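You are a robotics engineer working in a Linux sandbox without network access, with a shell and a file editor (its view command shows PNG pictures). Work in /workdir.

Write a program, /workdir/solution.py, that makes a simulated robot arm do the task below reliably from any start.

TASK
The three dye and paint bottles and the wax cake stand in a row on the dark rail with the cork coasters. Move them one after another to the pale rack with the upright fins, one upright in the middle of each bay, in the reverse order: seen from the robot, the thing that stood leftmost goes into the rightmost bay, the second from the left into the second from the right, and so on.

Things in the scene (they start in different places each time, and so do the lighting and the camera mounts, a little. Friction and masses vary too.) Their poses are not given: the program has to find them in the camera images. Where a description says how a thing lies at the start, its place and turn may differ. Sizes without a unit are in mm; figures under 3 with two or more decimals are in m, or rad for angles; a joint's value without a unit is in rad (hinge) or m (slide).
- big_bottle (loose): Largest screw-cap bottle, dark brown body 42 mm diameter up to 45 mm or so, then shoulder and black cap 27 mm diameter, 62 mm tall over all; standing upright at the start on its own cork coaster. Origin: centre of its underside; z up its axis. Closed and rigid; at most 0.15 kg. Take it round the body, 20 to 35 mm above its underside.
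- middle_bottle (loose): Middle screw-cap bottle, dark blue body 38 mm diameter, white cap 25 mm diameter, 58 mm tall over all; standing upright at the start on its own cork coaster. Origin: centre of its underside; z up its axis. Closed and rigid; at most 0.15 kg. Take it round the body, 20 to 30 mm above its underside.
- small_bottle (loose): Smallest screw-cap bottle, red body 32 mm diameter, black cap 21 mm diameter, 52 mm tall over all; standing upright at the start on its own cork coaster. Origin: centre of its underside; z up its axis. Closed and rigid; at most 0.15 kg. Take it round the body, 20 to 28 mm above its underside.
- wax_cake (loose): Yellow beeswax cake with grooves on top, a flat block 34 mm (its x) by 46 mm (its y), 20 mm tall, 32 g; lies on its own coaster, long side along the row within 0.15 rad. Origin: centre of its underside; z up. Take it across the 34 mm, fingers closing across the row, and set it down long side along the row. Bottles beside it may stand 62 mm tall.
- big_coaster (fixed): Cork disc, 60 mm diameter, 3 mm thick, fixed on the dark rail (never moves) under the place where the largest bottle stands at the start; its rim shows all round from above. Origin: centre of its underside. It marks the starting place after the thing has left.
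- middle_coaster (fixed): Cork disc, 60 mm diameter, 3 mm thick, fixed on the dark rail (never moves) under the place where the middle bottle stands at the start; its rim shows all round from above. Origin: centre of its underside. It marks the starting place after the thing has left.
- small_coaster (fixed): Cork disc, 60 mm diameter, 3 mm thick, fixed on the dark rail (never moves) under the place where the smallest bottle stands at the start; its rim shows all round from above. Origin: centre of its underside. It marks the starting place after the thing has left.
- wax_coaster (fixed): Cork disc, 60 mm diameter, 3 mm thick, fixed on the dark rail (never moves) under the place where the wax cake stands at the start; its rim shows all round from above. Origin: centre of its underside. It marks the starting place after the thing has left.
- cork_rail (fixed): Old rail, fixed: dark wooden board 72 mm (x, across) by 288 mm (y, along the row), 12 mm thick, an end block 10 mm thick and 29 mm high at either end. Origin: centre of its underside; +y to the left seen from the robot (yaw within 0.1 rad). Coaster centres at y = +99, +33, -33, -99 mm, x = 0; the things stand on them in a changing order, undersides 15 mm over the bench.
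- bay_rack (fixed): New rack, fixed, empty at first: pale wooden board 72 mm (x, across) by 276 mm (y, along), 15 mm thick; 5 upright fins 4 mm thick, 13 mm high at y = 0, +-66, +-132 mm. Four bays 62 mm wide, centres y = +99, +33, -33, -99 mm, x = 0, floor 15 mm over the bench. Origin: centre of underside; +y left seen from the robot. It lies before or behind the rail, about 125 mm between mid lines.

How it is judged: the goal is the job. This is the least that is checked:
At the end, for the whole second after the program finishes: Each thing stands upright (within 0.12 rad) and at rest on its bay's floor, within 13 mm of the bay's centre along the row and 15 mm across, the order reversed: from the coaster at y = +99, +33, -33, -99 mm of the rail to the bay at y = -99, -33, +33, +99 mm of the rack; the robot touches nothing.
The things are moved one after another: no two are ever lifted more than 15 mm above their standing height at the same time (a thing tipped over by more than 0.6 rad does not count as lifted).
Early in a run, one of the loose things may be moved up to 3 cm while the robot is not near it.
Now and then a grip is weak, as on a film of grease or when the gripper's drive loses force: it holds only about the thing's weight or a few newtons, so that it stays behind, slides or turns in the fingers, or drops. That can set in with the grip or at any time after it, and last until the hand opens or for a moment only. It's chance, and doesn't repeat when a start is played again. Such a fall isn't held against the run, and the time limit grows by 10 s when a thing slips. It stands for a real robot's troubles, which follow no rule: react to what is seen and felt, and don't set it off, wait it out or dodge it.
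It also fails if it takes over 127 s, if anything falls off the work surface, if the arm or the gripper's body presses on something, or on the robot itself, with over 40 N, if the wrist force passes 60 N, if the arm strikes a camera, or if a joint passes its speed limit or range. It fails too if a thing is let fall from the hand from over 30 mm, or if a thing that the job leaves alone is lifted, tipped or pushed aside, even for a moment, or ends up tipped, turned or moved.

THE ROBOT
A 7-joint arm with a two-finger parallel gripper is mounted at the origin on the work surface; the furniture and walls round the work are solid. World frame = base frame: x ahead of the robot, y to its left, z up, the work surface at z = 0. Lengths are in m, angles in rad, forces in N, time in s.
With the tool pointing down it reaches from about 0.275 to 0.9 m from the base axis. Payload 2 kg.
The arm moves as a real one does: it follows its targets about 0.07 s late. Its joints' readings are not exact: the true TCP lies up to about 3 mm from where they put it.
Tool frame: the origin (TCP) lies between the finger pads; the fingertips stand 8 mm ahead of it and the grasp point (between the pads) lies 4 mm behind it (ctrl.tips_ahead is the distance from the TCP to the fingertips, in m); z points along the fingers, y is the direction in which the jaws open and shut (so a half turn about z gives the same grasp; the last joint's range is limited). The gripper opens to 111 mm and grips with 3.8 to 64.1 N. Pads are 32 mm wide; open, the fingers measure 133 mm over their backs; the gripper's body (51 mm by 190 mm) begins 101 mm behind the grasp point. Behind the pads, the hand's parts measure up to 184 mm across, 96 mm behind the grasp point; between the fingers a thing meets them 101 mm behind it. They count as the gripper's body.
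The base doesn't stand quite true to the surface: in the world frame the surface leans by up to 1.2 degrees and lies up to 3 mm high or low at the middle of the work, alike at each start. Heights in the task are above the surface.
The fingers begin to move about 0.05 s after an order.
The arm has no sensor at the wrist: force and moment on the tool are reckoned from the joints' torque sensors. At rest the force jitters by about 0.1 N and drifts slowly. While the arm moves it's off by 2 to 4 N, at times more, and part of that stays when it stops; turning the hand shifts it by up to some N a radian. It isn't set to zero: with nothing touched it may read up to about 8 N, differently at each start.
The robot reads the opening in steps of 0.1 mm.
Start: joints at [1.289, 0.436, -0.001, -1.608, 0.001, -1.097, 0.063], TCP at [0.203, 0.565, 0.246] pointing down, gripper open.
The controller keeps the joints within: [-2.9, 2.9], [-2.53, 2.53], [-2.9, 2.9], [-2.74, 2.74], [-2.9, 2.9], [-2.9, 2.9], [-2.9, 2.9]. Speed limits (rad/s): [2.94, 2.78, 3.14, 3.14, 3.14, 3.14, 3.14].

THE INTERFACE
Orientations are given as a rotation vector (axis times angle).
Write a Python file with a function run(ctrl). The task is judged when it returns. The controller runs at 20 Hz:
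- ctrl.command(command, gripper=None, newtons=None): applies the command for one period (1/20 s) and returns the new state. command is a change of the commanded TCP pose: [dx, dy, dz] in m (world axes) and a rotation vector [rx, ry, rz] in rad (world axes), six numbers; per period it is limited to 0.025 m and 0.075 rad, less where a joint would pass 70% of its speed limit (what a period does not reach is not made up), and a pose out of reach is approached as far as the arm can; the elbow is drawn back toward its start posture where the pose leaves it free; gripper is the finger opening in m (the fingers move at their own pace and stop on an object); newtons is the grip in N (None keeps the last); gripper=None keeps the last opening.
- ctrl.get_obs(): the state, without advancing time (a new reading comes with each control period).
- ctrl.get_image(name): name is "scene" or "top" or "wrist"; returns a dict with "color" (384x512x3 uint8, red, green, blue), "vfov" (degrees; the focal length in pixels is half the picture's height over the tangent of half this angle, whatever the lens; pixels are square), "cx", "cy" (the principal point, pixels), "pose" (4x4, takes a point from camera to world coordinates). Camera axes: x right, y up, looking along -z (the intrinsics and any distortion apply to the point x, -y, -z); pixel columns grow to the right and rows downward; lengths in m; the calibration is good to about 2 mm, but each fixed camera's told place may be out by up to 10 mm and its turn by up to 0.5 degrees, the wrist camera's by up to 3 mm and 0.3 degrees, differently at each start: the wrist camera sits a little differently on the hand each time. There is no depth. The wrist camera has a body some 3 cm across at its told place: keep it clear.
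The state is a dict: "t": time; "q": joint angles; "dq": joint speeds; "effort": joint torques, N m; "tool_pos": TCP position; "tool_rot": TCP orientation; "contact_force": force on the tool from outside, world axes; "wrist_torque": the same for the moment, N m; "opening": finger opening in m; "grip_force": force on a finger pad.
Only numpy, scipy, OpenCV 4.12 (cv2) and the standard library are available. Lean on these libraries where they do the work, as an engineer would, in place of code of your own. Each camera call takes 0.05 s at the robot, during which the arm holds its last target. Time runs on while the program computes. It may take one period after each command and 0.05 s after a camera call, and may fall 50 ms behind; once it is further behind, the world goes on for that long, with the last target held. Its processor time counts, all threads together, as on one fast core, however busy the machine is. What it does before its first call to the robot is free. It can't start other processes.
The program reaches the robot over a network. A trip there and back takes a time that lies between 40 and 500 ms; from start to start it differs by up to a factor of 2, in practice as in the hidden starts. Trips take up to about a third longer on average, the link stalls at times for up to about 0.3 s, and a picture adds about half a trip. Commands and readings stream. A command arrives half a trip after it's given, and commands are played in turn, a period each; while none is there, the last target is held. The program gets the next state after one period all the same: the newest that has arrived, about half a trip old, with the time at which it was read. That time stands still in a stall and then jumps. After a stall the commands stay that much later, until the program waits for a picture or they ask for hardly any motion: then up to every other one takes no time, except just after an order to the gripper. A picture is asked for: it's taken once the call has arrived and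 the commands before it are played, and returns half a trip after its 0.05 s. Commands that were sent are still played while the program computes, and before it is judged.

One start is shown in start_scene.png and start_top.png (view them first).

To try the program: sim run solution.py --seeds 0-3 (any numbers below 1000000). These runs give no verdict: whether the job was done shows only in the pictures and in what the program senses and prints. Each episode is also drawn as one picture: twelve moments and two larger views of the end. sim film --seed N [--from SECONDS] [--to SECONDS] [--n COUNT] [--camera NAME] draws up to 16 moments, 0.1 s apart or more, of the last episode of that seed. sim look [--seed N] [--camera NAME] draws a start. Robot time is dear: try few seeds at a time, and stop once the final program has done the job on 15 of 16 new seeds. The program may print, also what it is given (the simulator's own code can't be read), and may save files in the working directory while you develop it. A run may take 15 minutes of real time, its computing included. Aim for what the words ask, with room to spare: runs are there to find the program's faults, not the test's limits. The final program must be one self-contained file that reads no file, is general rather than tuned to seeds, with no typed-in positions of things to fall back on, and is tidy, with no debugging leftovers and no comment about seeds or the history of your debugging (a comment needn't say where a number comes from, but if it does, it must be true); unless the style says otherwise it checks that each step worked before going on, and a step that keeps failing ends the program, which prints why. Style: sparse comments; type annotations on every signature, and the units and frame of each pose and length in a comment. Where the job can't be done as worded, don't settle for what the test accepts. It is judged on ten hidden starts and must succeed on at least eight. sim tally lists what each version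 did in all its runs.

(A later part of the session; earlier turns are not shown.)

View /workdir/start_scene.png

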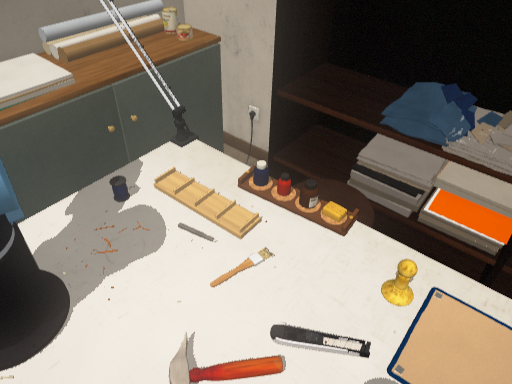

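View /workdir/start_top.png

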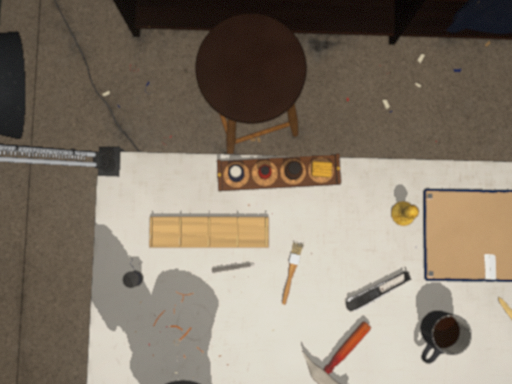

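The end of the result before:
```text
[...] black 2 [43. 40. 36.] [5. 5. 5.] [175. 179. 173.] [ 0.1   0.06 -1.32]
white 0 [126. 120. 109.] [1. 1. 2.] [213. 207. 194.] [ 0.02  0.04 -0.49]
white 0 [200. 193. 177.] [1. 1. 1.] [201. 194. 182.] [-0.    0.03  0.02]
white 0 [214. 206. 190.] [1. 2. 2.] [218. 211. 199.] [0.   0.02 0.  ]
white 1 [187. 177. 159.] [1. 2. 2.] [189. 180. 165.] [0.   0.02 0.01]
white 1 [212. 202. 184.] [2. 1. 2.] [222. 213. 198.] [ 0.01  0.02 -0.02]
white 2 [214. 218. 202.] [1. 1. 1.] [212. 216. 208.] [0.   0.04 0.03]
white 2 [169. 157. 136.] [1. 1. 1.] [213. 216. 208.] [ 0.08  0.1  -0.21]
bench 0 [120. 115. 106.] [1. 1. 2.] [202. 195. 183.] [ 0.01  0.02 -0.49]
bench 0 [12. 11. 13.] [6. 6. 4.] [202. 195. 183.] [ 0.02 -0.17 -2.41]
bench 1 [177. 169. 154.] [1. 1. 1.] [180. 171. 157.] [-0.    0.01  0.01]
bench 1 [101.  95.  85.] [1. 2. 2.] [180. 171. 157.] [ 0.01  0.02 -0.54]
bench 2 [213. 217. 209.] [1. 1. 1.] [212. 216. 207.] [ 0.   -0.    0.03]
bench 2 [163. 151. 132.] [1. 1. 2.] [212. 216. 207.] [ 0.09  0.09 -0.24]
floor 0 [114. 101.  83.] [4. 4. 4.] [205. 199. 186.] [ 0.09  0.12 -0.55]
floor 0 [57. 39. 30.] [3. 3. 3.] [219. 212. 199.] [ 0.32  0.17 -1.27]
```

```bash
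cd /workdir; cat > t.py <<'E'
import cv2,numpy as np,pickle
A=cv2.imread('m0.png');B=cv2.imread('m1.png');C=cv2.imread('m2.png')
cr=lambda M,x,y:cv2.resize(((M[y-60:y+60,x-64:x+64]/255.)**.7*255).astype(np.uint8),None,fx=3,fy=3,interpolation=cv2.INTER_CUBIC)
cv2.imwrite('z.png',np.vstack([np.hstack([cr(A,750,675),cr(A,1450,900),cr(A,1425,990),cr(A,915,950)]),np.hstack([cr(B,1450,1000),cr(B,1455,820),cr(B,940,960),cr(B,1440,905)])]))
E
python3 t.py
```

View /workdir/z.png

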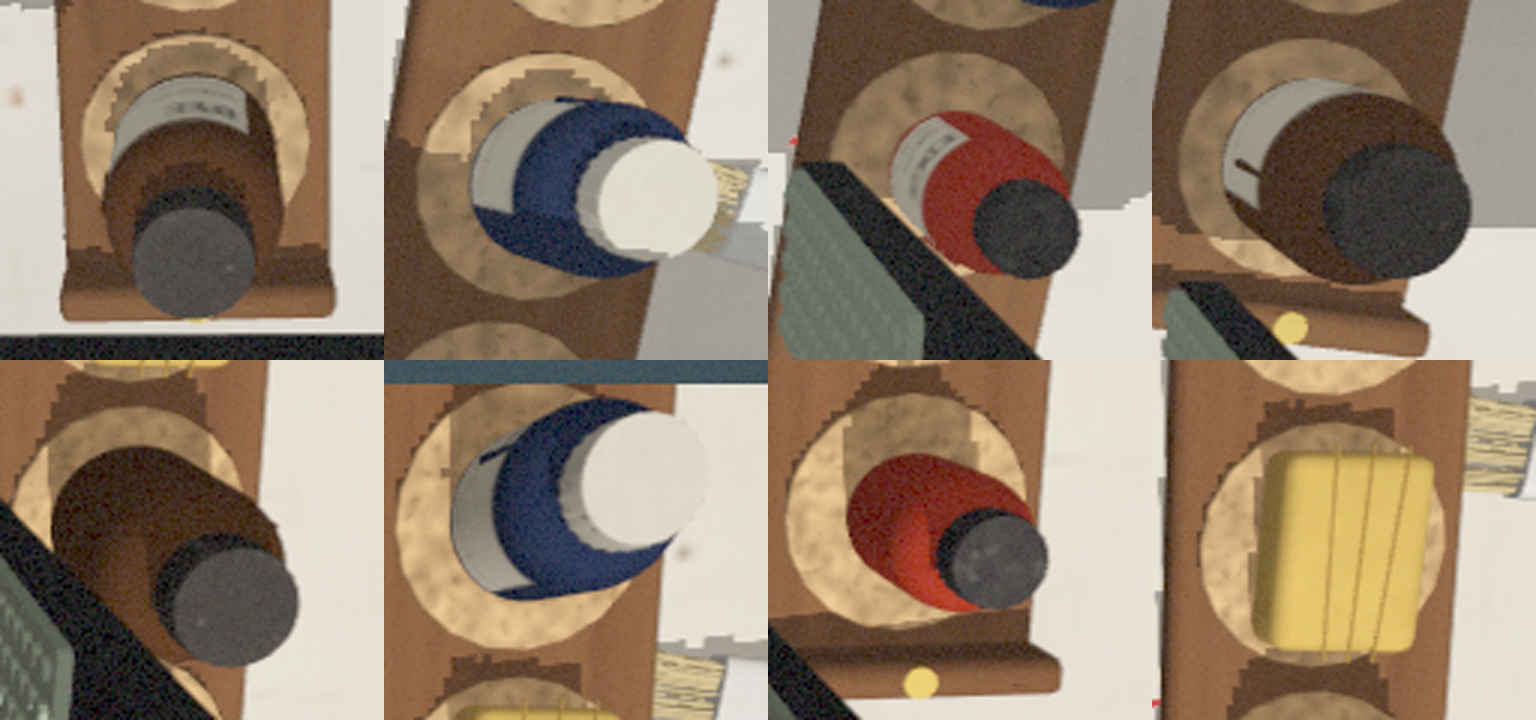

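```bash
cd /workdir; cat > vis.py <<'E'
"""Move three bottles and a wax cake from the cork rail to the bay rack, in reverse order.

Lengths are in m, angles in rad, forces in N, times in s. A pose is a 4x4 matrix. The bench frame
is the world frame leaned and shifted so that the work surface is z = 0; it is measured at the start.
"""
from __future__ import annotations

from dataclasses import dataclass
from functools import cached_property
from itertools import product
from typing import Any, Callable, Sequence

import cv2
import numpy as np
from scipy.optimize import minimize
from scipy.spatial.transform import Rotation

Array = np.ndarray
Vector = Sequence[float] | Array

UP = np.array([0.0, 0.0, 1.0])
FLOOR = 0.015  # top of the coasters and floor of the bays, m over the bench
SLOTS = (0.099, 0.033, -0.033, -0.099)  # coasters and bays from left to right, m, board frame y

# Mean and spread of (log red/green, log green/blue, log brightness), relative to the lit bench.
COLOURS = {
    "white": ((0.02, 0.03, -0.25), (0.05, 0.06, 0.30)),
    "grey": ((0.02, 0.04, -0.80), (0.06, 0.07, 0.22)),
    "black": ((0.05, 0.02, -1.70), (0.11, 0.13, 0.38)),
    "ground": ((0.12, 0.14, -0.75), (0.04, 0.05, 0.30)),
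    "stool": ((0.33, 0.19, -1.35), (0.07, 0.08, 0.30)),
    "pale": ((0.20, 0.35, -0.30), (0.07, 0.08, 0.35)),
    "wood": ((0.46, 0.44, -0.90), (0.08, 0.11, 0.30)),
    "brown": ((0.52, 0.47, -1.55), (0.13, 0.17, 0.30)),
    "yellow": ((0.21, 0.80, -0.25), (0.07, 0.11, 0.30)),
    "red": ((1.30, 0.35, -0.70), (0.25, 0.20, 0.35)),
    "blue": ((-0.28, -0.55, -1.50), (0.18, 0.22, 0.45)),
}

# A paint says how much each colour speaks for a surface; colours not named speak fully against it.
PAINTS = {
    "rack": {"pale": 1, "yellow": 1},
    "rail": {"wood": 1, "brown": 1, "stool": 0.5, "pale": 0, "yellow": 0, "red": 0, "blue": 0, "black": 0},
    "brown": {"brown": 1, "wood": 0, "stool": 0, "black": 0, "grey": 0, "white": -0.1, "ground": -0.2},
    "blue": {"blue": 1, "black": 0, "grey": 0, "white": -0.1, "ground": -0.2},
    "red": {"red": 1, "grey": 0, "white": -0.1, "ground": -0.2},
    "yellow": {"yellow": 1},
    "black": {"black": 1, "grey": 0},
    "white": {"white": 0.5, "grey": 0.3, "ground": 0},
}


class Failure(Exception):
    """A step that cannot be completed."""


def pose(position: Vector = (0, 0, 0), rotvec: Vector = (0, 0, 0)) -> Array:
    out = np.eye(4)
    out[:3, :3] = cv2.Rodrigues(np.asarray(rotvec, float))[0]
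    out[:3, 3] = position
    return out


def apply(frame: Array, points: Vector) -> Array:
    return np.asarray(points) @ frame[:3, :3].T + frame[:3, 3]


def box(x: Vector, y: Vector, z: Vector) -> Array:
    return np.array(list(product(x, y, z)), float)


def rings(*profile: tuple[float, float]) -> Array:
    """Points of a solid of revolution about z, from (radius, height) pairs in m."""
    angle = np.linspace(0, 2 * np.pi, 24, endpoint=False)
    return np.vstack([np.c_[r * np.cos(angle), r * np.sin(angle), np.full(24, h)] for r, h in profile])


@dataclass(frozen=True, eq=False)
class Shape:
    """Convex painted parts in their own frame (m); the first is the body that carries the others."""
    parts: tuple[tuple[str, Array], ...]


@dataclass(frozen=True, eq=False)
class Thing(Shape):
    """Its frame lies at its centre (half its height), z up its axis."""
    name: str
    width: float  # between the fingers, m
    height: float  # m
    grasp_height: float  # grasp point over the underside, m
    is_bottle: bool


def bottle(name: str, body: str, cap: str, width: float, cap_width: float, height: float, grasp: float, a=.62,b=.8) -> Thing:
    radius, neck = width / 2, cap_width / 2
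    base, shoulder, collar, top = (np.array([0, a, b, 1]) - 0.5) * height
    parts = ((body, rings((radius, base), (radius, shoulder), (neck, collar))),
             (cap, rings((neck, collar), (neck, top))))
    return Thing(parts, name, width, height, grasp, True)


THINGS = (
    bottle("big bottle", "brown", "black", 0.042, 0.027, 0.062, 0.027),
    bottle("middle bottle", "blue", "white", 0.038, 0.025, 0.058, 0.025),
    bottle("small bottle", "red", "black", 0.032, 0.021, 0.052, 0.024),
    Thing((("yellow", box((-0.017, 0.017), (-0.023, 0.023), (-0.01, 0.01))),), "wax cake", 0.034, 0.02, 0.017, False),
)
RAIL = Shape((("rail", box((-0.036, 0.036), (-0.144, 0.144), (0, 0.012))),
              *(("rail", box((-0.036, 0.036), (s * 0.134, s * 0.144), (0.012, 0.029))) for s in (1, -1))))
RACK = Shape((("rack", box((-0.036, 0.036), (-0.138, 0.138), (0, 0.015))),
              *(("rack", box((-0.034, 0.034), (s * 0.130, s * 0.134), (0.015, 0.028))) for s in (1, -1))))


class View:
    """A picture, its camera's pose, and the evidence it holds for each paint."""

    def __init__(self, image: dict[str, Any], frame: Array) -> None:
        """frame: pose in the world of the frame in which the view is to be used."""
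        self.rgb = image["color"]
        self.focal = self.rgb.shape[0] / 2 / np.tan(np.radians(image["vfov"]) / 2)
        self.centre = np.array([image["cx"], image["cy"]])
        self.camera = np.linalg.inv(frame) @ image["pose"]
        self.visible = np.zeros(self.rgb.shape[:2], np.uint8)
        self.visible[1:-1, 1:-1] = 1
        self._maps: dict[str, tuple[Array, Array]] = {}

    def project(self, points: Array) -> Array:
        local = (points - self.camera[:3, 3]) @ self.camera[:3, :3]
        return (self.centre + self.focal * local[..., :2] * (1, -1) / -local[..., 2:]).astype(np.float32)

    def sample(self, layer: Array, points: Array) -> Array:
        """The layer's values at a 2D array of points."""
        return cv2.remap(layer, self.project(points), None, cv2.INTER_LINEAR)

    def hide_hand(self, tool: Array, opening: float) -> None:
        """Leave out the pixels of the hand, whose pose is given in the view's frame."""
        inner = opening / 2 - 0.002
        solids = [box((-0.06, 0.028), (-0.1, 0.1), (-0.105, -0.12))]
        for side in (1, -1):
            solids.append(np.vstack([box((-0.018, 0.018), (side * inner, side * (inner + 0.014)), (0.011,)),
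                                     box((-0.02, 0.02), (side * inner, side * (inner + 0.05)), (-0.105,))]))
        for solid in solids:
            outline = cv2.convexHull(self.project(apply(tool, solid)))
            cv2.fillConvexPoly(self.visible, outline.round().astype(np.int32), 0)

    @cached_property
    def features(self) -> Array:
        image = cv2.GaussianBlur(self.rgb.astype(np.float32), (0, 0), 0.8)
        pixels = image[::4, ::4].reshape(-1, 3)
        darkest = pixels.min(axis=1)
        image = image / np.median(pixels[darkest >= np.percentile(darkest, 88)], axis=0) + 0.02
        red, green, blue = np.log(image).transpose(2, 0, 1)
        return np.stack([red - green, green - blue, np.maximum(red, np.maximum(green, blue))])

    @cached_property
    def colours(self) -> Array:
        """For each colour, the probability that a pixel shows it."""
        layers = []
        for mean, spread in COLOURS.values():
            distance = sum(((f - m) / s) ** 2 for f, m, s in zip(self.features, mean, spread))
            layers.append((1 + distance / 12) ** -7.5 / float(np.prod(spread)))
        return np.array(layers) / sum(layers)

    def evidence(self, paint: str) -> tuple[Array, Array]:
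        """The paint's evidence per pixel (-1 to 1), and its running integral along the rows."""
        if paint not in self._maps:
            weights = np.array([PAINTS[paint].get(colour, -1) for colour in COLOURS], np.float32)
            layer = np.tensordot(weights, self.colours, 1) * self.visible
            self._maps[paint] = layer, np.cumsum(layer, axis=1) - layer / 2
        return self._maps[paint]

    def integrate(self, paint: str, outline: Array) -> float:
        """Evidence within a convex outline, to a fraction of a pixel (Green's theorem)."""
        corners = outline.reshape(-1, 2) @ (1, 1j)
        corners = np.append(corners, corners[0])
        along = np.append(0, np.cumsum(abs(np.diff(corners))))
        path = np.interp(np.linspace(0, along[-1], 160), along, corners)
        middle = ((path[1:] + path[:-1]) / 2).astype(np.complex64).view(np.float32).reshape(1, -1, 2)
        values = cv2.remap(self.evidence(paint)[1], middle, None, cv2.INTER_LINEAR, borderMode=cv2.BORDER_REPLICATE)
        rise = np.diff(path.imag)
        return float(values[0] @ rise * np.sign(middle[0, :, 0] @ rise))

    def outlines(self, shape: Shape, at: Array) -> list[Array]:
        return [cv2.convexHull(self.project(apply(at, points))) for _, points in shape.parts]

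    def score(self, shape: Shape, at: Array) -> float:
        """Evidence for the shape at a pose, in pixels."""
        outlines = self.outlines(shape, at)
        body_paint = shape.parts[0][0]
        body_behind = at[:3, 2] @ (self.camera[:3, 3] - at[:3, 3]) > 0
        total = self.integrate(body_paint, outlines[0])
        for (paint, _), outline in zip(shape.parts[1:], outlines[1:]):
            total += self.integrate(paint, outline)
            area, overlap = cv2.intersectConvexConvex(outlines[0], outline)
            if area > 1:
                total -= self.integrate(body_paint if body_behind else paint, overlap)
        return total

    def seen_area(self, shape: Shape, at: Array) -> float:
        """Pixels of the shape's silhouette that are in the picture and clear of the hand."""
        mask = np.zeros_like(self.visible)
        for outline in self.outlines(shape, at):
            cv2.fillConvexPoly(mask, outline.round().astype(np.int32), 1)
        return float(cv2.countNonZero(mask & self.visible))


def maximise(score: Callable[[Array], float], steps: Vector, tolerance: float = 0.03) -> Array:
    """The best offset from zero, searched with first steps of the given sizes."""
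    steps = np.asarray(steps)
    simplex = np.vstack([np.zeros(len(steps)), np.eye(len(steps))])
    options = {"initial_simplex": simplex, "xatol": tolerance, "fatol": np.inf, "maxfev": 70 * len(steps)}
    return minimize(lambda x: -score(x * steps), simplex[0], method="Nelder-Mead", options=options).x * steps


def nudged(at: Array, shift: Vector, turn: Vector = (0, 0, 0)) -> Array:
    """The pose shifted, and turned about its own origin, in the axes of its parent frame."""
    out = pose(rotvec=turn) @ at
    out[:3, 3] = at[:3, 3] + shift
    return out


def spot_boards(top: View) -> tuple[Array, Array]:
    """Rough poses of the rail and the rack (world frame), by template matching in the top picture."""
    step = 0.002
    x, y = np.meshgrid(np.arange(-120, 121) * step, np.arange(-190, 191) * step, indexing="ij")
    ground = np.stack([x, y, np.zeros_like(x)], axis=-1)
    origin, axis = top.camera[:3, 3], top.camera[:3, 2]
    middle = origin + axis * (FLOOR - origin[2]) / axis[2]
    x, y = np.meshgrid(np.arange(-24, 25) * step, np.arange(-80, 81) * step, indexing="ij")
    on_rail, on_rack = ((abs(x) < 0.036) & (abs(y) < half) for half in (0.144, 0.138))
    to_coaster = np.min([np.hypot(x, y - slot) for slot in SLOTS], axis=0)
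    rim, wood = (to_coaster > 0.022) & (to_coaster < 0.03), on_rail & (to_coaster > 0.032)

    def contrast(layer: Array, points: Array, high: Array, low: Array) -> Array:
        template = (high / high.sum() - low / low.sum()).astype(np.float32)
        return cv2.matchTemplate(top.sample(layer, points), template, cv2.TM_CCORR)

    warmth = np.clip((top.features[0] + top.features[1]) / 0.55, 0, 1)
    yaws = np.linspace(-0.14, 0.14, 15)
    places, rail_scores, rack_scores = [], [], []
    for yaw in yaws:
        points = apply(pose(middle, UP * yaw), ground)
        places.append(points[24:-24, 80:-80] - UP * FLOOR)
        rail_scores.append(contrast(warmth, points, on_rail, ~on_rail) + contrast(top.features[2], points, rim, wood))
        rack_scores.append(contrast(warmth, points, on_rack, ~on_rack))
    places = np.array(places)
    rail = np.unravel_index(np.argmax(rail_scores), places.shape[:3])
    beside = abs(abs(places[..., 0] - places[rail][0]) - 0.125) < 0.045
    rack = np.unravel_index(np.argmax(np.where(beside, rack_scores, -1)), places.shape[:3])
    return pose(places[rail], UP * yaws[rail[0]]), pose(places[rack], UP * yaws[rack[0]])


def fit_boards(views: list[View], rail: Array, rack: Array) -> tuple[Array, Array, Array]:
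    """From rough world poses: the bench frame in the world, and the rail and the rack in the bench frame."""
    pivot = pose((rail[:3, 3] + rack[:3, 3]) / 2)
    reach = 0.1  # m; turns are searched as shifts at this distance

    def unpack(mm: Array) -> tuple[Array, Array, Array]:
        x = mm / 1000
        bench = pivot @ pose(UP * x[0], (x[1] / reach, x[2] / reach, 0)) @ np.linalg.inv(pivot)
        return bench, nudged(rail, (*x[3:5], 0), UP * x[5] / reach), nudged(rack, (*x[6:8], 0), UP * x[8] / reach)

    def cost(mm: Array) -> float:
        bench, *boards = unpack(mm)
        return -sum(view.score(shape, bench @ at) for view in views for shape, at in zip((RAIL, RACK), boards)) / 1000

    return unpack(minimize(cost, np.zeros(9), method="L-BFGS-B", jac="3-point" if 0 else None, options={"eps": 0.05, "maxiter": 30}).x)
E
cat > t.py <<'E'
from vis import *
import pickle,time
np.set_printoptions(precision=4,suppress=True)
def wv(l,fr=np.eye(4)):
    v=View(l[1],fr);v.hide_hand(np.linalg.inv(fr)@pose(l[2]['tool_pos'],l[2]['tool_rot']),l[2]['opening']);return v
for n in range(3):
    L=pickle.load(open(f'd/w{n}.pkl','rb'))
    t=time.process_time();r=spot_boards(View(L[0][1],np.eye(4)));print(time.process_time()-t)
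    for idx in ([2,3],[6,8,9,11],[2,3,6,7,8,9,10,11]):
        V=[wv(L[i]) for i in idx]
        t=time.process_time();b,rl,rk=fit_boards(V,*r);print(round(time.process_time()-t,2),b[2],apply(b,[.52,-.15,0])[2].round(4),rl[:2,3],rl[1,0].round(3),rk[:2,3],rk[1,0].round(3))
    V=[wv(L[i],b) for i in idx];O=[]
    P={}
    for th in THINGS:
        best=[]
        for s in SLOTS:
            a=rl@pose((0,s,FLOOR+th.height/2))
            best.append((sum(v.score(th,a) for v in V),s,a))
        _,s,a=max(best,key=lambda x:x[0])
        x=maximise(lambda x:sum(v.score(th,nudged(a,x[:3],UP*x[3])) for v in V),[.003,.003,.003,.1]);P[th]=nudged(a,x[:3],UP*x[3]);print(th.name,s,x,sum(v.score(th,P[th]) for v in V)/sum(v.seen_area(th,P[th]) for v in V))
        if th.is_bottle:
            cw={.042:.027,.038:.025,.032:.021}[th.width]
            x=maximise(lambda x:sum(v.score(bottle('',th.parts[0][0],th.parts[1][0],th.width,cw,th.height,0,.62+x[0],.8+x[1]),nudged(a,x[2:])) for v in V),[.05,.05,.002,.002,.002]);print('   prof',x+[.62,.8,0,0,0])
    for v in V[:6]:
        im=v.rgb[...,::-1].copy();im[v.visible==0]//=2;im[v.visible==0,1]+=60
        for sh,at in [(RAIL,rl),(RACK,rk),*P.items()]:
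            for o in v.outlines(sh,at):cv2.polylines(im,[(o*16).astype(np.int32)],True,(0,255,0),1,cv2.LINE_AA,4)
        O.append(im)
    pal=np.array([(255,255,255),(128,128,128),(0,0,0),(128,0,128),(255,0,255),(130,200,230),(0,100,200),(0,30,80),(0,255,255),(0,0,255),(255,0,0)],np.uint8)
    O+=[pal[V[i].colours.argmax(0)] for i in (0,3,4)]
    cv2.imwrite(f'm{n}.png',np.vstack([np.hstack(O[i:i+3]) for i in (0,3,6)]))
E
OMP_NUM_THREADS=1 python3 t.py
```

View /workdir/m0.png

```text
0.25548215499999993
0.26 [ 0.0151 -0.0039  0.9999 -0.0096] -0.0012 [ 0.4449 -0.2247] -0.089 [ 0.5655 -0.1344] 0.061
1.33 [ 0.0214  0.0028  0.9998 -0.0097] 0.001 [ 0.445  -0.2217] -0.096 [ 0.5668 -0.138 ] 0.046
2.52 [ 0.0293 -0.0091  0.9995 -0.017 ] -0.0004 [ 0.4458 -0.2226] -0.075 [ 0.5669 -0.1366] 0.061
big bottle 0.099 [ 0.0026 -0.0004  0.0075 -0.0279] 0.4115869413668581
   prof [ 0.6164  0.8671  0.0023 -0.0005  0.0046]
middle bottle -0.033 [ 0.0001 -0.0002  0.0045  0.0223] 0.461174085189409
   prof [0.5609 0.8903 0.0002 0.0001 0.0023]
small bottle 0.033 [0.0014 0.0001 0.0056 0.0946] 0.42995299858262703
   prof [0.5602 0.8701 0.0015 0.     0.0036]
wax cake -0.099 [-0.0007 -0.      0.      0.011 ] 0.840764847767361
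0.21595719599999974
0.51 [ 0.0184 -0.0106  0.9998 -0.0177] -0.0065 [ 0.4434 -0.1973] -0.071 [ 0.5749 -0.132 ] -0.087
0.91 [ 0.012  -0.0286  0.9995 -0.0116] -0.0011 [ 0.4454 -0.1947] -0.085 [ 0.5756 -0.1342] -0.097
1.64 [ 0.0236 -0.0088  0.9997 -0.0148] -0.0012 [ 0.4445 -0.1965] -0.073 [ 0.5752 -0.1333] -0.081
big bottle 0.033 [ 0.0022 -0.0004  0.0059 -0.0038] 0.5612231167053275
   prof [ 0.6035  0.8832  0.002  -0.0005  0.0028]
middle bottle -0.099 [ 0.0011 -0.0008  0.0035  0.0066] 0.5086471895365414
   prof [ 0.5447  0.8496  0.0011 -0.0005  0.0036]
small bottle 0.099 [ 0.0017 -0.0005  0.0078 -0.0955] 0.5616387202225874
   prof [ 0.6595  0.9056  0.0018 -0.0006  0.0037]
wax cake -0.033 [ 0.0009 -0.0005  0.0018 -0.0306] 0.8114577435516885
0.19483003000000032
0.27 [ 0.008  -0.0071  0.9999 -0.0097] -0.0044 [ 0.5703 -0.2272] -0.037 [ 0.4491 -0.1024] -0.073
1.37 [ 0.0073 -0.0005  1.     -0.0059] -0.002 [ 0.5675 -0.2268] -0.045 [ 0.4491 -0.1016] -0.094
3.58 [ 0.0088 -0.0125  0.9999 -0.0092] -0.0028 [ 0.5684 -0.2285] -0.036 [ 0.4493 -0.1018] -0.08
big bottle -0.099 [-0.0002 -0.0011 -0.0019  0.1187] 0.10308008129134856
   prof [ 0.6149  0.9867 -0.0004 -0.0007 -0.0067]
middle bottle -0.033 [-0.0001 -0.0001  0.0014  0.0828] 0.3709375352305756
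   prof [ 0.5133  0.9428 -0.0001 -0.     -0.0006]
small bottle 0.099 [ 0.0002  0.0014  0.0048 -0.0278] 0.2995943672347615
   prof [0.5639 0.8733 0.0001 0.0012 0.0029]
wax cake 0.033 [-0.0004  0.0015  0.0011  0.0537] 0.8190848961437563
```

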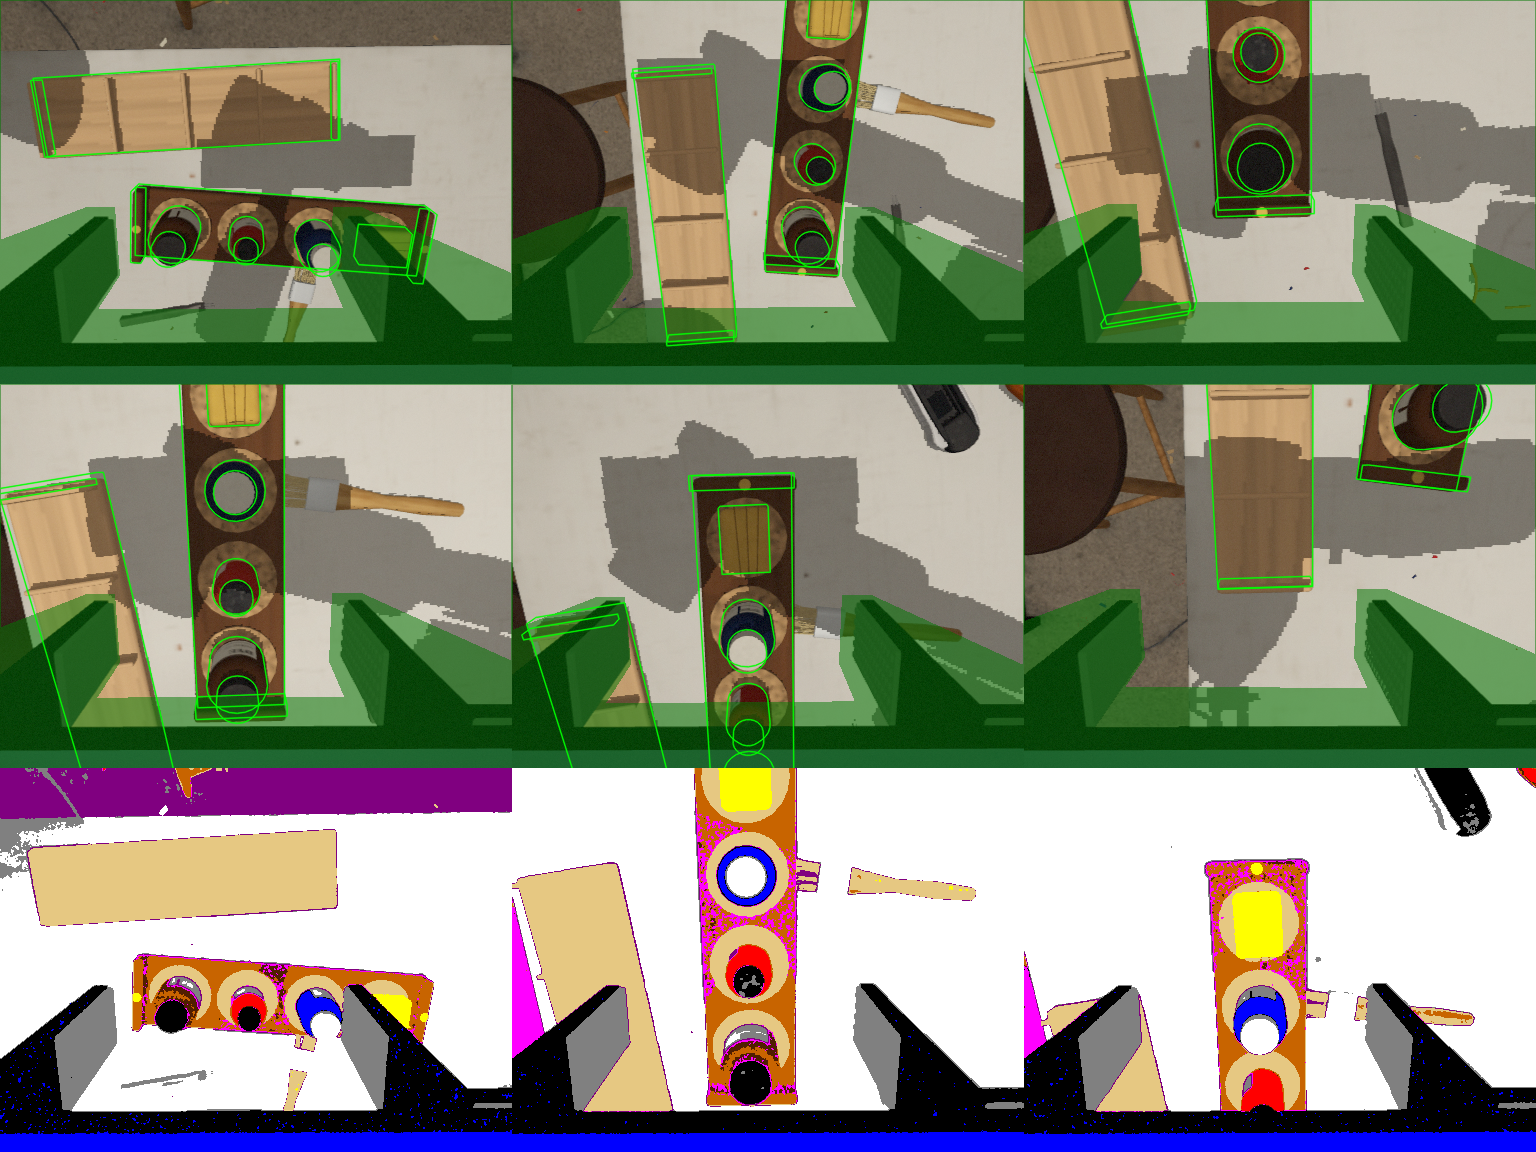

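```bash
cd /workdir; cat > t2.py <<'E'
from vis import *
import pickle,time,sys
np.set_printoptions(precision=4,suppress=True,linewidth=200)
def wv(l,fr=np.eye(4)):
    v=View(l[1],fr);v.hide_hand(np.linalg.inv(fr)@pose(l[2]['tool_pos'],l[2]['tool_rot']),l[2]['opening']);return v
def opt(c,n,it=40):
    g=lambda x:np.array([(c(x+e)-c(x-e))/.6 for e in np.eye(n)*.3])
    r=minimize(c,np.zeros(n),jac=g,method='L-BFGS-B',options=dict(maxiter=it,maxls=8));return r
n=int(sys.argv[1])
L=pickle.load(open(f'd/w{n}.pkl','rb'))
rail,rack=spot_boards(View(L[0][1],np.eye(4)))
pivot = pose((rail[:3, 3] + rack[:3, 3]) / 2)
def unpack(mm):
    x=mm/1000
    bench = pivot @ pose(UP * x[0], (x[1] / .1, x[2] / .1, 0)) @ np.linalg.inv(pivot)
    return bench, nudged(rail, (*x[3:5], 0), UP * x[5] / .1), nudged(rack, (*x[6:8], 0), UP * x[8] / .1)
for idx in ([2],[3],[2,3],[6,7,8],[9,10,11],[6,7,8,9,10,11],[2,3,6,7,8,9,10,11]):
    V=[wv(L[i]) for i in idx]
    def cost(mm):
        b,*B=unpack(mm);return -sum(v.score(s,b@a) for v in V for s,a in zip((RAIL,RACK),B))/1000
    t=time.time();r=opt(cost,9);print(n,idx,r.x.round(1),round(r.fun,2),r.nit,round(time.time()-t,2))
b,*B=unpack(r.x)
for i,v in zip(idx,V):
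    c0=v.camera.copy()
    def cost(x):
        v.camera=c0@pose(x[:3]/1000,(0,0,x[3]/100));return -sum(v.score(s,b@a) for s,a in zip((RAIL,RACK),B))/1000
    r=opt(cost,4);print(i,r.x.round(1), (np.linalg.inv(pose(L[i][2]['tool_pos'],L[i][2]['tool_rot']))@c0)[:3,3])
E
for n in 0 1 2; do OMP_NUM_THREADS=1 python3 t2.py $n > o$n & done; wait; cat o0 o1 o2
```

```text
0 [2] [-6.2  2.9 -4.9 -5.3  1.   1.5 -3.5  3.4  2.2] -27.46 22 0.48
0 [3] [-1.2 -0.4 -0.7 -1.5  0.8  1.  -3.5  3.2  1.3] -22.33 10 0.29
0 [2, 3] [-2.2  1.2 -0.6 -2.6 -0.3  0.3 -3.9  4.8  2.1] -49.36 16 0.77
0 [6, 7, 8] [-0.4 -1.7 -0.3 -2.3 -0.5  0.8 -0.7  0.6  0.5] -59.78 18 1.53
0 [9, 10, 11] [ 0.7 -0.8 -4.8 -3.2 -0.9 -0.7 -2.8 -0.2  1.6] -78.14 17 1.27
0 [6, 7, 8, 9, 10, 11] [ 1.6 -2.6 -5.2 -2.   0.8  0.9 -3.   1.6  1.3] -136.47 30 4.94
0 [2, 3, 6, 7, 8, 9, 10, 11] [-1.5 -1.9 -4.7 -2.3  0.6  1.8 -3.   2.3  1.2] -182.85 32 8.89
2 [ 1.   0.6  0.5 -0.6] [ 0.0741  0.011  -0.1876]
3 [ 0.1  0.3  1.1 -0.9] [ 0.0737  0.0105 -0.1876]
6 [ 1.4  0.9  0.2 -0.6] [ 0.0721  0.011  -0.1869]
7 [ 0.9 -0.1  0.   0.2] [ 0.0751  0.0112 -0.1877]
8 [-0.4  1.4  4.3  0.2] [ 0.0763  0.0122 -0.1874]
9 [ 0.9 -1.2 -2.2  0.7] [ 0.073   0.0106 -0.1879]
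10 [-0.6  0.1 -0.3  0.3] [ 0.0762  0.0118 -0.1884]
11 [0. 0. 0. 0.] [ 0.0765  0.0121 -0.1878]
1 [2] [-5.5  0.9 -5.7 -9.8 -2.6  0.6 -6.4 -0.6  2.1] -29.94 18 0.38
1 [3] [-0.5  0.6 -1.7 -7.2 -1.1 -0.5 -7.6  3.1  2.5] -25.99 21 0.5
1 [2, 3] [-6.7 -0.7 -3.  -9.1 -2.2  0.8 -6.6  2.4  2.1] -55.6 28 0.88
1 [6, 7, 8] [-4.  -1.9 -0.7 -6.7  0.2  0.4 -4.   1.8  0.1] -73.77 23 2.12
1 [9, 10, 11] [ 3.1  0.2 -0.7 -5.4  0.  -0.1 -7.9 -0.5  0.5] -90.04 8 0.8
1 [6, 7, 8, 9, 10, 11] [-0.1 -1.1 -2.3 -6.8  0.   0.9 -7.   1.   1.5] -161.85 24 2.66
1 [2, 3, 6, 7, 8, 9, 10, 11] [-1.1 -4.1 -1.9 -7.1  0.7  0.7 -6.7  1.4  1.7] -212.85 11 2.03
2 [-1.9 -0.4  0.2 -1. ] [ 0.0742  0.0111 -0.1876]
3 [-0.3  0.6  0.4 -0.7] [ 0.0736  0.0105 -0.1876]
6 [ 2.2  0.5 -0.3  1.3] [ 0.0718  0.011  -0.187 ]
7 [ 0.8 -1.1  3.7  0.2] [ 0.0761  0.0115 -0.1878]
8 [ 0.1 -0.1 -0.4 -1.3] [ 0.0762  0.012  -0.1876]
9 [ 0.6  0.3 -2.2  1. ] [ 0.0724  0.0107 -0.1876]
10 [-0.3  0.1 -1.2  1.2] [ 0.0761  0.0115 -0.1878]
11 [-0. -0. -0. -0.] [ 0.0765  0.0117 -0.1886]
2 [2] [-5.   3.4  0.6  8.6  0.9  1.2  4.1  0.1  2.3] -27.23 17 0.5
2 [3] [-0.8 -1.   0.   2.9 -1.9  0.3  0.6 -1.6  2.9] -23.14 7 0.28
2 [2, 3] [-8.1  0.8  1.4  7.7  0.1  1.6  1.  -0.5  3.1] -48.55 20 0.97
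2 [6, 7, 8] [-1.2  1.4 -1.4  3.  -0.5 -0.7  0.2  0.   2. ] -58.56 12 1.2
2 [9, 10, 11] [ 1.6 -0.8  0.3  4.   1.2 -0.8  0.5 -1.3  0.9] -84.99 11 0.77
2 [6, 7, 8, 9, 10, 11] [-0.2  1.  -0.8  3.3  0.1 -0.8  0.9  0.9  1.4] -137.08 14 2.44
2 [2, 3, 6, 7, 8, 9, 10, 11] [-2.2  1.7  0.4  3.6  0.3 -0.1  1.   0.9  1.4] -189.36 16 4.64
2 [-0.3 -4.4 -0.  -1.7] [ 0.0741  0.0114 -0.188 ]
3 [-0.1 -0.6 -0.3 -0.5] [ 0.0736  0.0105 -0.1877]
6 [0. 0. 0. 0.] [ 0.0727  0.0103 -0.1851]
7 [-0.6  0.7 -0.1  0.3] [ 0.0765  0.0116 -0.1875]
8 [-0.9  0.1  1.1 -0.3] [ 0.0763  0.012  -0.1876]
9 [ 0.4 -0.   1.4  0.1] [ 0.0724  0.011  -0.1883]
10 [-0.1 -0.8 -0.2 -0.8] [ 0.076   0.0115 -0.1879]
11 [ 0.  -0.2 -2.4 -1.2] [ 0.0759  0.0114 -0.1884]
```

```bash
cd /workdir; cat > t3.py <<'E'
import pickle,numpy as np,cv2
np.set_printoptions(precision=3,suppress=True,linewidth=200)
for n in range(3):
    L=pickle.load(open(f'd/w{n}.pkl','rb'))
    print({k:v for k,v in L[2][1].items() if k not in('color','pose')})
    g=cv2.GaussianBlur(L[2][1]['color'].astype(np.float32).mean(2),(0,0),1.2)
    d=np.gradient(g,axis=0)
    us=np.arange(4,510,3);vs=[]
    for u in us:
        k=d[25:66,u].argmax()+25;a,b,c=d[k-1:k+2,u];vs.append(k+(a-c)/(2*(a-2*b+c)))
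    vs=np.array(vs);m=np.ones(len(us),bool)
    for th in (8,4,2,1,.7):
        p=np.polyfit(us[m]-256,vs[m],2);m=abs(np.polyval(p,us-256)-vs)<th
    print(p[0]*256**2,p[1:],m.mean())
    # hand bar
    d=np.gradient(cv2.GaussianBlur(L[2][1]['color'][...,2].astype(np.float32),(0,0),1.5),axis=0)
    print([d[335:380,u-8:u+8].mean(1).argmax()+335 for u in range(10,510,40)])
E
python3 t3.py
```

```text
{'vfov': 49.11340065322614, 'cx': 246.24792664557077, 'cy': 190.5631945048084}
0.2805972672560478 [-0.013 47.752] 0.9112426035502958
[np.int64(366), np.int64(366), np.int64(366), np.int64(366), np.int64(366), np.int64(365), np.int64(365), np.int64(365), np.int64(365), np.int64(365), np.int64(365), np.int64(364), np.int64(364)]
{'vfov': 49.11340065322614, 'cx': 246.24792664557077, 'cy': 190.5631945048084}
-0.3163450010814404 [-0.01  56.681] 0.8994082840236687
[np.int64(363), np.int64(363), np.int64(363), np.int64(363), np.int64(363), np.int64(364), np.int64(364), np.int64(364), np.int64(364), np.int64(364), np.int64(364), np.int64(364), np.int64(365)]
{'vfov': 49.11340065322614, 'cx': 246.24792664557077, 'cy': 190.5631945048084}
0.23753285427484894 [-0.01  40.056] 0.9881656804733728
[np.int64(341), np.int64(341), np.int64(341), np.int64(341), np.int64(341), np.int64(341), np.int64(341), np.int64(341), np.int64(341), np.int64(341), np.int64(342), np.int64(342), np.int64(341)]
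```

```bash
cd /workdir; cat > t2.py <<'E'
from vis import *
import vis,pickle,time,sys
np.set_printoptions(precision=4,suppress=True,linewidth=200)
PAINTS['rack']['ground']=-0.3;PAINTS['rail']['ground']=-0.3;PAINTS['rail']['stool']=1
def wv(l,fr=np.eye(4)):
    v=View(l[1],fr);v.hide_hand(np.linalg.inv(fr)@pose(l[2]['tool_pos'],l[2]['tool_rot']),l[2]['opening']);return v
def opt(c,n,it=60):
    g=lambda x:np.array([(c(x+e)-c(x-e))/.6 for e in np.eye(n)*.3])
    r=minimize(c,np.zeros(n),jac=g,method='BFGS',options=dict(maxiter=it));return r
n=int(sys.argv[1])
L=pickle.load(open(f'd/w{n}.pkl','rb'))
rail,rack=spot_boards(View(L[0][1],np.eye(4)))
pivot = pose((rail[:3, 3] + rack[:3, 3]) / 2)
def unpack(mm):
    x=mm/1000
    bench = pivot @ pose(UP * x[0], (x[1] / .1, x[2] / .1, 0)) @ np.linalg.inv(pivot)
    return bench, nudged(rail, (*x[3:5], 0), UP * x[5] / .1), nudged(rack, (*x[6:8], 0), UP * x[8] / .1)
def shapes(d):
    d=d/1000
    RAIL = Shape((("rail", box((-0.036-d[0], 0.036+d[0]), (-0.144-d[1], 0.144+d[1]), (0, 0.012))),
              *(("rail", box((-0.036-d[0], 0.036+d[0]), (s * 0.134, s * (0.144+d[1])), (0.012, 0.029+d[4]))) for s in (1, -1))))
    RACK = Shape((("rack", box((-0.036-d[2], 0.036+d[2]), (-0.138-d[3], 0.138+d[3]), (0, 0.015))),
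              *(("rack", box((-0.034, 0.034), (s * 0.130, s * 0.134), (0.015, 0.028))) for s in (1, -1))))
    return RAIL,RACK
idx=[2,3,6,7,8,9,10,11]
V=[wv(L[i]) for i in idx];C=[v.camera.copy() for v in V]
def cost(mm):
    b,*B=unpack(mm);S=shapes(mm[9:14])
    for v,c in zip(V,C): v.camera=c@pose((mm[14]/1000,mm[15]/1000,0),mm[16:19]/300)
    return -sum(v.score(s,b@a) for v in V for s,a in zip(S,B))/1000
r=opt(cost,19);print(r.x[:9].round(1),r.x[9:14].round(1),r.x[14:].round(1),r.fun,r.nit)
cost(r.x);b,*B=unpack(r.x);O=[]
for v in V:
    im=v.rgb[...,::-1].copy()
    for sh,at in zip(shapes(r.x[9:14]),B):
        for o in v.outlines(sh,b@at):cv2.polylines(im,[(o*16).astype(np.int32)],True,(0,255,0),1,cv2.LINE_AA,4)
    O.append(im)
O.append(im)
cv2.imwrite(f'm{n}.png',np.vstack([np.hstack(O[i:i+3]) for i in (0,3,6)]))
E
for n in 0 1 2; do OMP_NUM_THREADS=1 python3 t2.py $n > o$n & done; wait; cat o0 o1 o2
```

View /workdir/m1.png

```text
[ 0.2 -0.9 -1.3 -0.5  0.2  1.4 -2.2 -0.1  1.9] [-0.3  0.2 -1.1 -1.  -0. ] [-1.1  1.1  0.7  0.6 -0.4] -200.11139042661543 5
[ 3.   0.1 -1.5 -3.8 -1.7  1.  -5.  -0.3  1.2] [-2.  -1.8 -1.1 -0.3  0.1] [-1.9 -0.6  1.7  0.7 -1.5] -225.5471851507523 17
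[-0.3 -0.7 -0.7  1.7 -0.6 -0.  -0.1 -0.1  0.5] [ 0.2  0.1 -0.3 -0.7 -0.1] [ 1.  -1.1 -1.5 -1.5 -0.3] -189.33296869062454 3
```

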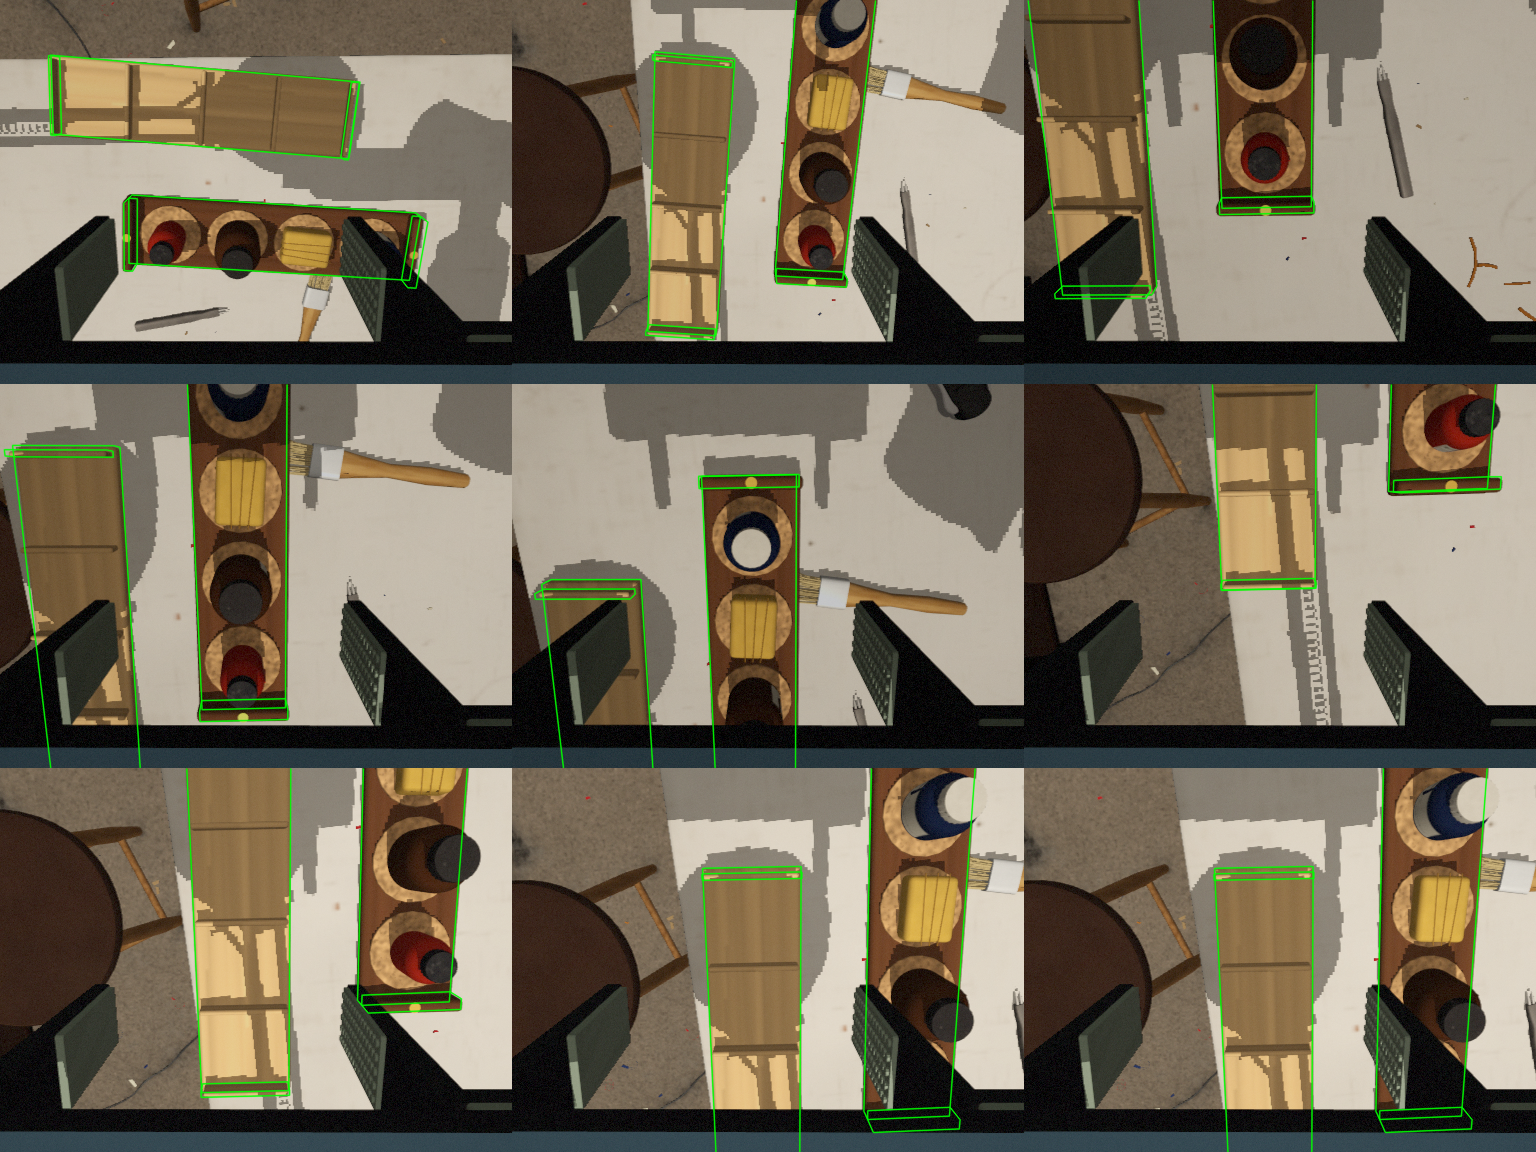

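```bash
cd /workdir; python3 - <<'E'
s=open('vis.py').read()
i=s.index('def fit_boards')
s=s[:i]+'''def measure_rim(view: View, board: Board, at: Array, reach: int) -> tuple[Array, Array, Array]:
    """Find the board's outline within reach pixels of where it is expected.

    Returns rim points (board frame, m), their outward normals in the picture, and how far along
    these normals the outline was seen (pixels).
    """
    stacks, outward = board.rim()
    along = np.cross(UP, outward) * 0.001
    pixels = view.project(apply(at, stacks))
    tangent = view.project(apply(at, stacks[:, 0] + along)) - pixels[:, 0]
    normals = np.c_[-tangent[:, 1], tangent[:, 0]] / np.linalg.norm(tangent, axis=1, keepdims=True)
    outermost = np.arange(len(stacks)), np.einsum("nkj,nj->nk", pixels, normals).argmax(axis=1)
    points, pixels = stacks[outermost], pixels[outermost]
    offsets = np.arange(-reach, reach + 0.1, 0.25)
    lines = (pixels[:, None] + normals[:, None] * offsets[:, None]).astype(np.float32)
    profiles = cv2.remap(view.evidence(board.paint)[0], lines, None, cv2.INTER_LINEAR)
    clear = cv2.remap(view.visible, lines, None, cv2.INTER_NEAREST).all(axis=1)
    inside = np.cumsum(profiles, axis=1)
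    edge = inside.argmax(axis=1)
    peak = inside.max(axis=1)
    found = clear & (peak > 4) & (peak - inside[:, -1] > 4)
    seen = np.sum(pixels * normals, axis=1) + offsets[edge]
    return points[found], normals[found], seen[found]


def fit_boards(views: list[View], rail: Array, rack: Array) -> tuple[Array, Array, Array]:
    """From rough world poses: the bench frame in the world, and the rail and the rack in the bench frame."""
    pivot = pose((rail[:3, 3] + rack[:3, 3]) / 2)

    def unpack(x: Array) -> tuple[Array, Array, Array]:
        bench = pivot @ pose(UP * x[0], (x[1], x[2], 0)) @ np.linalg.inv(pivot)
        return bench, nudged(rail, (*x[3:5], 0), UP * x[5]), nudged(rack, (*x[6:8], 0), UP * x[8])

    def residuals(x: Array) -> Array:
        """In pixels; x ends with a margin for each board, whose edges are rounded and blurred."""
        bench, *boards = unpack(x)
        misses = [np.sum(view.project(apply(bench @ boards[i], points)) * normals, axis=1) - seen + x[9 + i]
                  for view, i, points, normals, seen in edges]
        return np.concatenate([*misses, x[:3] / (0.004, 0.01, 0.01)])

    x = np.zeros(11)
    for reach in (30, 14, 7, 5):
        bench, *boards = unpack(x)
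        edges = [(view, i, *measure_rim(view, board, bench @ boards[i], reach))
                 for view in views for i, board in enumerate((RAIL, RACK))]
        fit = least_squares(residuals, x, loss="soft_l1", f_scale=reach / 8, x_scale="jac", max_nfev=12)
        x = fit.x
    print((x*1000).round(1)[:9],x[9:].round(2),len(fit.fun),np.percentile(abs(fit.fun),[50,80,95]).round(2))
    return unpack(x)
'''
i=s.index('RAIL = Shape');j=s.index('class View')
s=s[:i]+'''

@dataclass(frozen=True)
class Board:
    """Sizes in m; its frame lies at the centre of its underside, y along the row."""
    paint: str
    half_length: float
    thickness: float
    wall_places: tuple[float, ...]  # y of the end blocks or fins
    wall_thickness: float
    wall_top: float
    half_width: float = 0.036

    def rim(self) -> tuple[Array, Array]:
        """Round the board: stacks of three points of which one is on the outline, and outward directions."""
        wall_end = max(self.wall_places) + self.wall_thickness / 2
        stacks, outward = [], []
        for side in (1, -1):
            for y in np.linspace(-0.12, 0.12, 31):
                stacks.append([(side * self.half_width, y, z) for z in (0, self.thickness, self.thickness)])
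                outward.append((side, 0, 0))
            for x in np.linspace(-0.024, 0.024, 17):
                end = side * self.half_length
                stacks.append([(x, end, 0), (x, end, self.thickness), (x, side * wall_end, self.wall_top)])
                outward.append((0, side, 0))
        return np.array(stacks), np.array(outward, float)


RAIL = Board("rail", 0.144, 0.012, (-0.139, 0.139), 0.010, 0.029)
RACK = Board("rack", 0.138, 0.015, (-0.132, -0.066, 0.0, 0.066, 0.132), 0.004, 0.028)


'''+s[j:]
s=s.replace("import minimize","import least_squares, minimize")
s=s.replace("return (self.centre + self.focal * local[..., :2] * (1, -1) / -local[..., 2:]).astype(np.float32)","return self.centre + self.focal * local[..., :2] * (1, -1) / -local[..., 2:]")
s=s.replace("cv2.remap(layer, self.project(points), None","cv2.remap(layer, self.project(points).astype(np.float32), None")
s=s.replace("cv2.convexHull(self.project(apply(tool, solid)))","self.outline(apply(tool, solid))").replace("cv2.convexHull(self.project(apply(at, points)))","self.outline(apply(at, points))")
s=s.replace("    def sample(self","    def outline(self, points: Array) -> Array:\n        return cv2.convexHull(self.project(points).astype(np.float32))\n\n    def sample(self")
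s=s.replace('"rack": {"pale": 1, "yellow": 1}','"rack": {"pale": 1, "yellow": 1, "ground": -0.3}').replace('"stool": 0.5, "pale": 0,','"stool": 1, "pale": 0, "ground": -0.3,')
open('vis.py','w').write(s)
E
cat > t2.py <<'E'
from vis import *
import vis,pickle,time,sys
np.set_printoptions(precision=4,suppress=True,linewidth=200)
def wv(l,fr=np.eye(4)):
    v=View(l[1],fr);v.hide_hand(np.linalg.inv(fr)@pose(l[2]['tool_pos'],l[2]['tool_rot']),l[2]['opening']);return v
for n in range(3):
  L=pickle.load(open(f'd/w{n}.pkl','rb'))
  rail,rack=spot_boards(View(L[0][1],np.eye(4)))
  for idx in ([2],[3],[2,3],[6,7,8],[9,10,11],[6,7,8,9,10,11],[2,3,6,7,8,9,10,11]):
    V=[wv(L[i]) for i in idx];t=time.time();print(n,idx,end='');fit_boards(V,rail,rack)
  print(time.time()-t)
E
OMP_NUM_THREADS=1 python3 t2.py
```

```text
0 [2][ 0.  35.3 -7.2 -2.3  0.4 16.4 -3.8  2.3 21.2] [-1.45 -0.74] 162 [0.05 0.24 0.3 ]
0 [3][-0.5 13.9  0.2 -1.4  2.4 21.1 -3.4  4.3 20.5] [-1.09 -1.07] 140 [0.13 0.27 0.38]
0 [2, 3][ 2.3 16.6 -2.8 -1.2  0.9 20.7 -3.9  2.9 21.3] [-1.52 -1.17] 300 [0.3  0.58 1.5 ]
0 [6, 7, 8][-13.   25.8   0.1  -1.4   4.8  11.1   3.    5.3  21.8] [1.12 0.35] 264 [0.27 0.92 1.5 ]
0 [9, 10, 11][ 17.4  11.5  -1.2   5.7 -11.   78.   -4.2   0.7  13.4] [-2.78 -2.98] 77 [0.26 0.55 0.76]
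0 [6, 7, 8, 9, 10, 11][  2.2  19.8 -26.3  -1.8   2.9  10.6  -3.7   3.4  12.9] [-1.36 -1.77] 510 [0.69 1.27 1.62]
0 [2, 3, 6, 7, 8, 9, 10, 11][  1.8  14.9 -25.6  -1.7   2.8  14.1  -3.6   3.3  15.7] [-1.31 -1.5 ] 791 [0.58 1.26 1.59]
0.292633056640625
1 [2][       0.9        7.4       -1.4 -1014232.1  -793485.    894416.6       -6.8       -0.8       23.3] [-1.02 -0.65] 99 [0.14 0.33 0.45]
1 [3][     -0.5       9.7      -0.2 3210272.6 -158415.4  782604.2      -7.5       2.1      20.5] [-2.13 -0.8 ] 80 [0.21 0.28 0.79]
1 [2, 3][-2.9  1.2  0.6 -7.1  1.7 13.3 -7.   1.  21.7] [-1.23 -0.36] 284 [0.25 0.68 2.59]
1 [6, 7, 8][ 0.6 11.1 -8.1 -6.8  0.6  4.4 -6.9  1.7 13.5] [-1.27 -1.91] 282 [0.38 0.75 1.1 ]
1 [9, 10, 11][-4.4 21.5 -0.  -8.7  0.9  3.9 -7.3  2.2 17.1] [-1.43 -0.09] 259 [0.34 0.66 0.93]
1 [6, 7, 8, 9, 10, 11][  1.7  17.2 -10.7  -6.8   0.5   4.   -7.3   1.7  15.4] [-1.66 -1.55] 533 [0.42 1.03 1.41]
1 [2, 3, 6, 7, 8, 9, 10, 11][  1.2  14.  -10.   -6.7   0.4   5.7  -7.2   1.7  16.6] [-1.58 -1.29] 797 [0.55 1.04 1.75]
0.2826545238494873
2 [2][   -5.3    14.4    -0.3     8.6     1.5    10.3 75495.9   607.6    21.9] [-0.26 -1.46] 93 [0.23 0.27 0.5 ]
2 [3][-0.5 10.1 -0.6  3.7  0.7  7.3  0.7 -1.5 22. ] [-1.18 -0.57] 128 [0.16 0.29 0.41]
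2 [2, 3][-17.9 -43.5  -9.7   7.9   2.2   7.2  -2.1  -1.2  32.8] [1.19 0.95] 289 [0.48 1.39 2.89]
2 [6, 7, 8][-9.6 20.9 -0.4  3.4  1.2  3.2 -2.6 -0.8 17.7] [ 0.46 -0.31] 244 [0.38 0.86 1.14]
2 [9, 10, 11][-4.9 31.   0.3  6.2  1.5 10.8  0.9 -0.5 16.4] [-1.28  0.13] 254 [0.32 0.61 0.88]
2 [6, 7, 8, 9, 10, 11][  0.2  26.  -12.8   3.1   0.3   3.1   0.8  -1.3  15.4] [-1.43 -0.73] 487 [0.57 1.14 1.94]
2 [2, 3, 6, 7, 8, 9, 10, 11][ -1.5  34.5 -17.3   3.5   0.9   4.1   0.9  -0.9  15.2] [-1.26 -0.31] 697 [0.61 1.32 2.82]
0.2858402729034424
```

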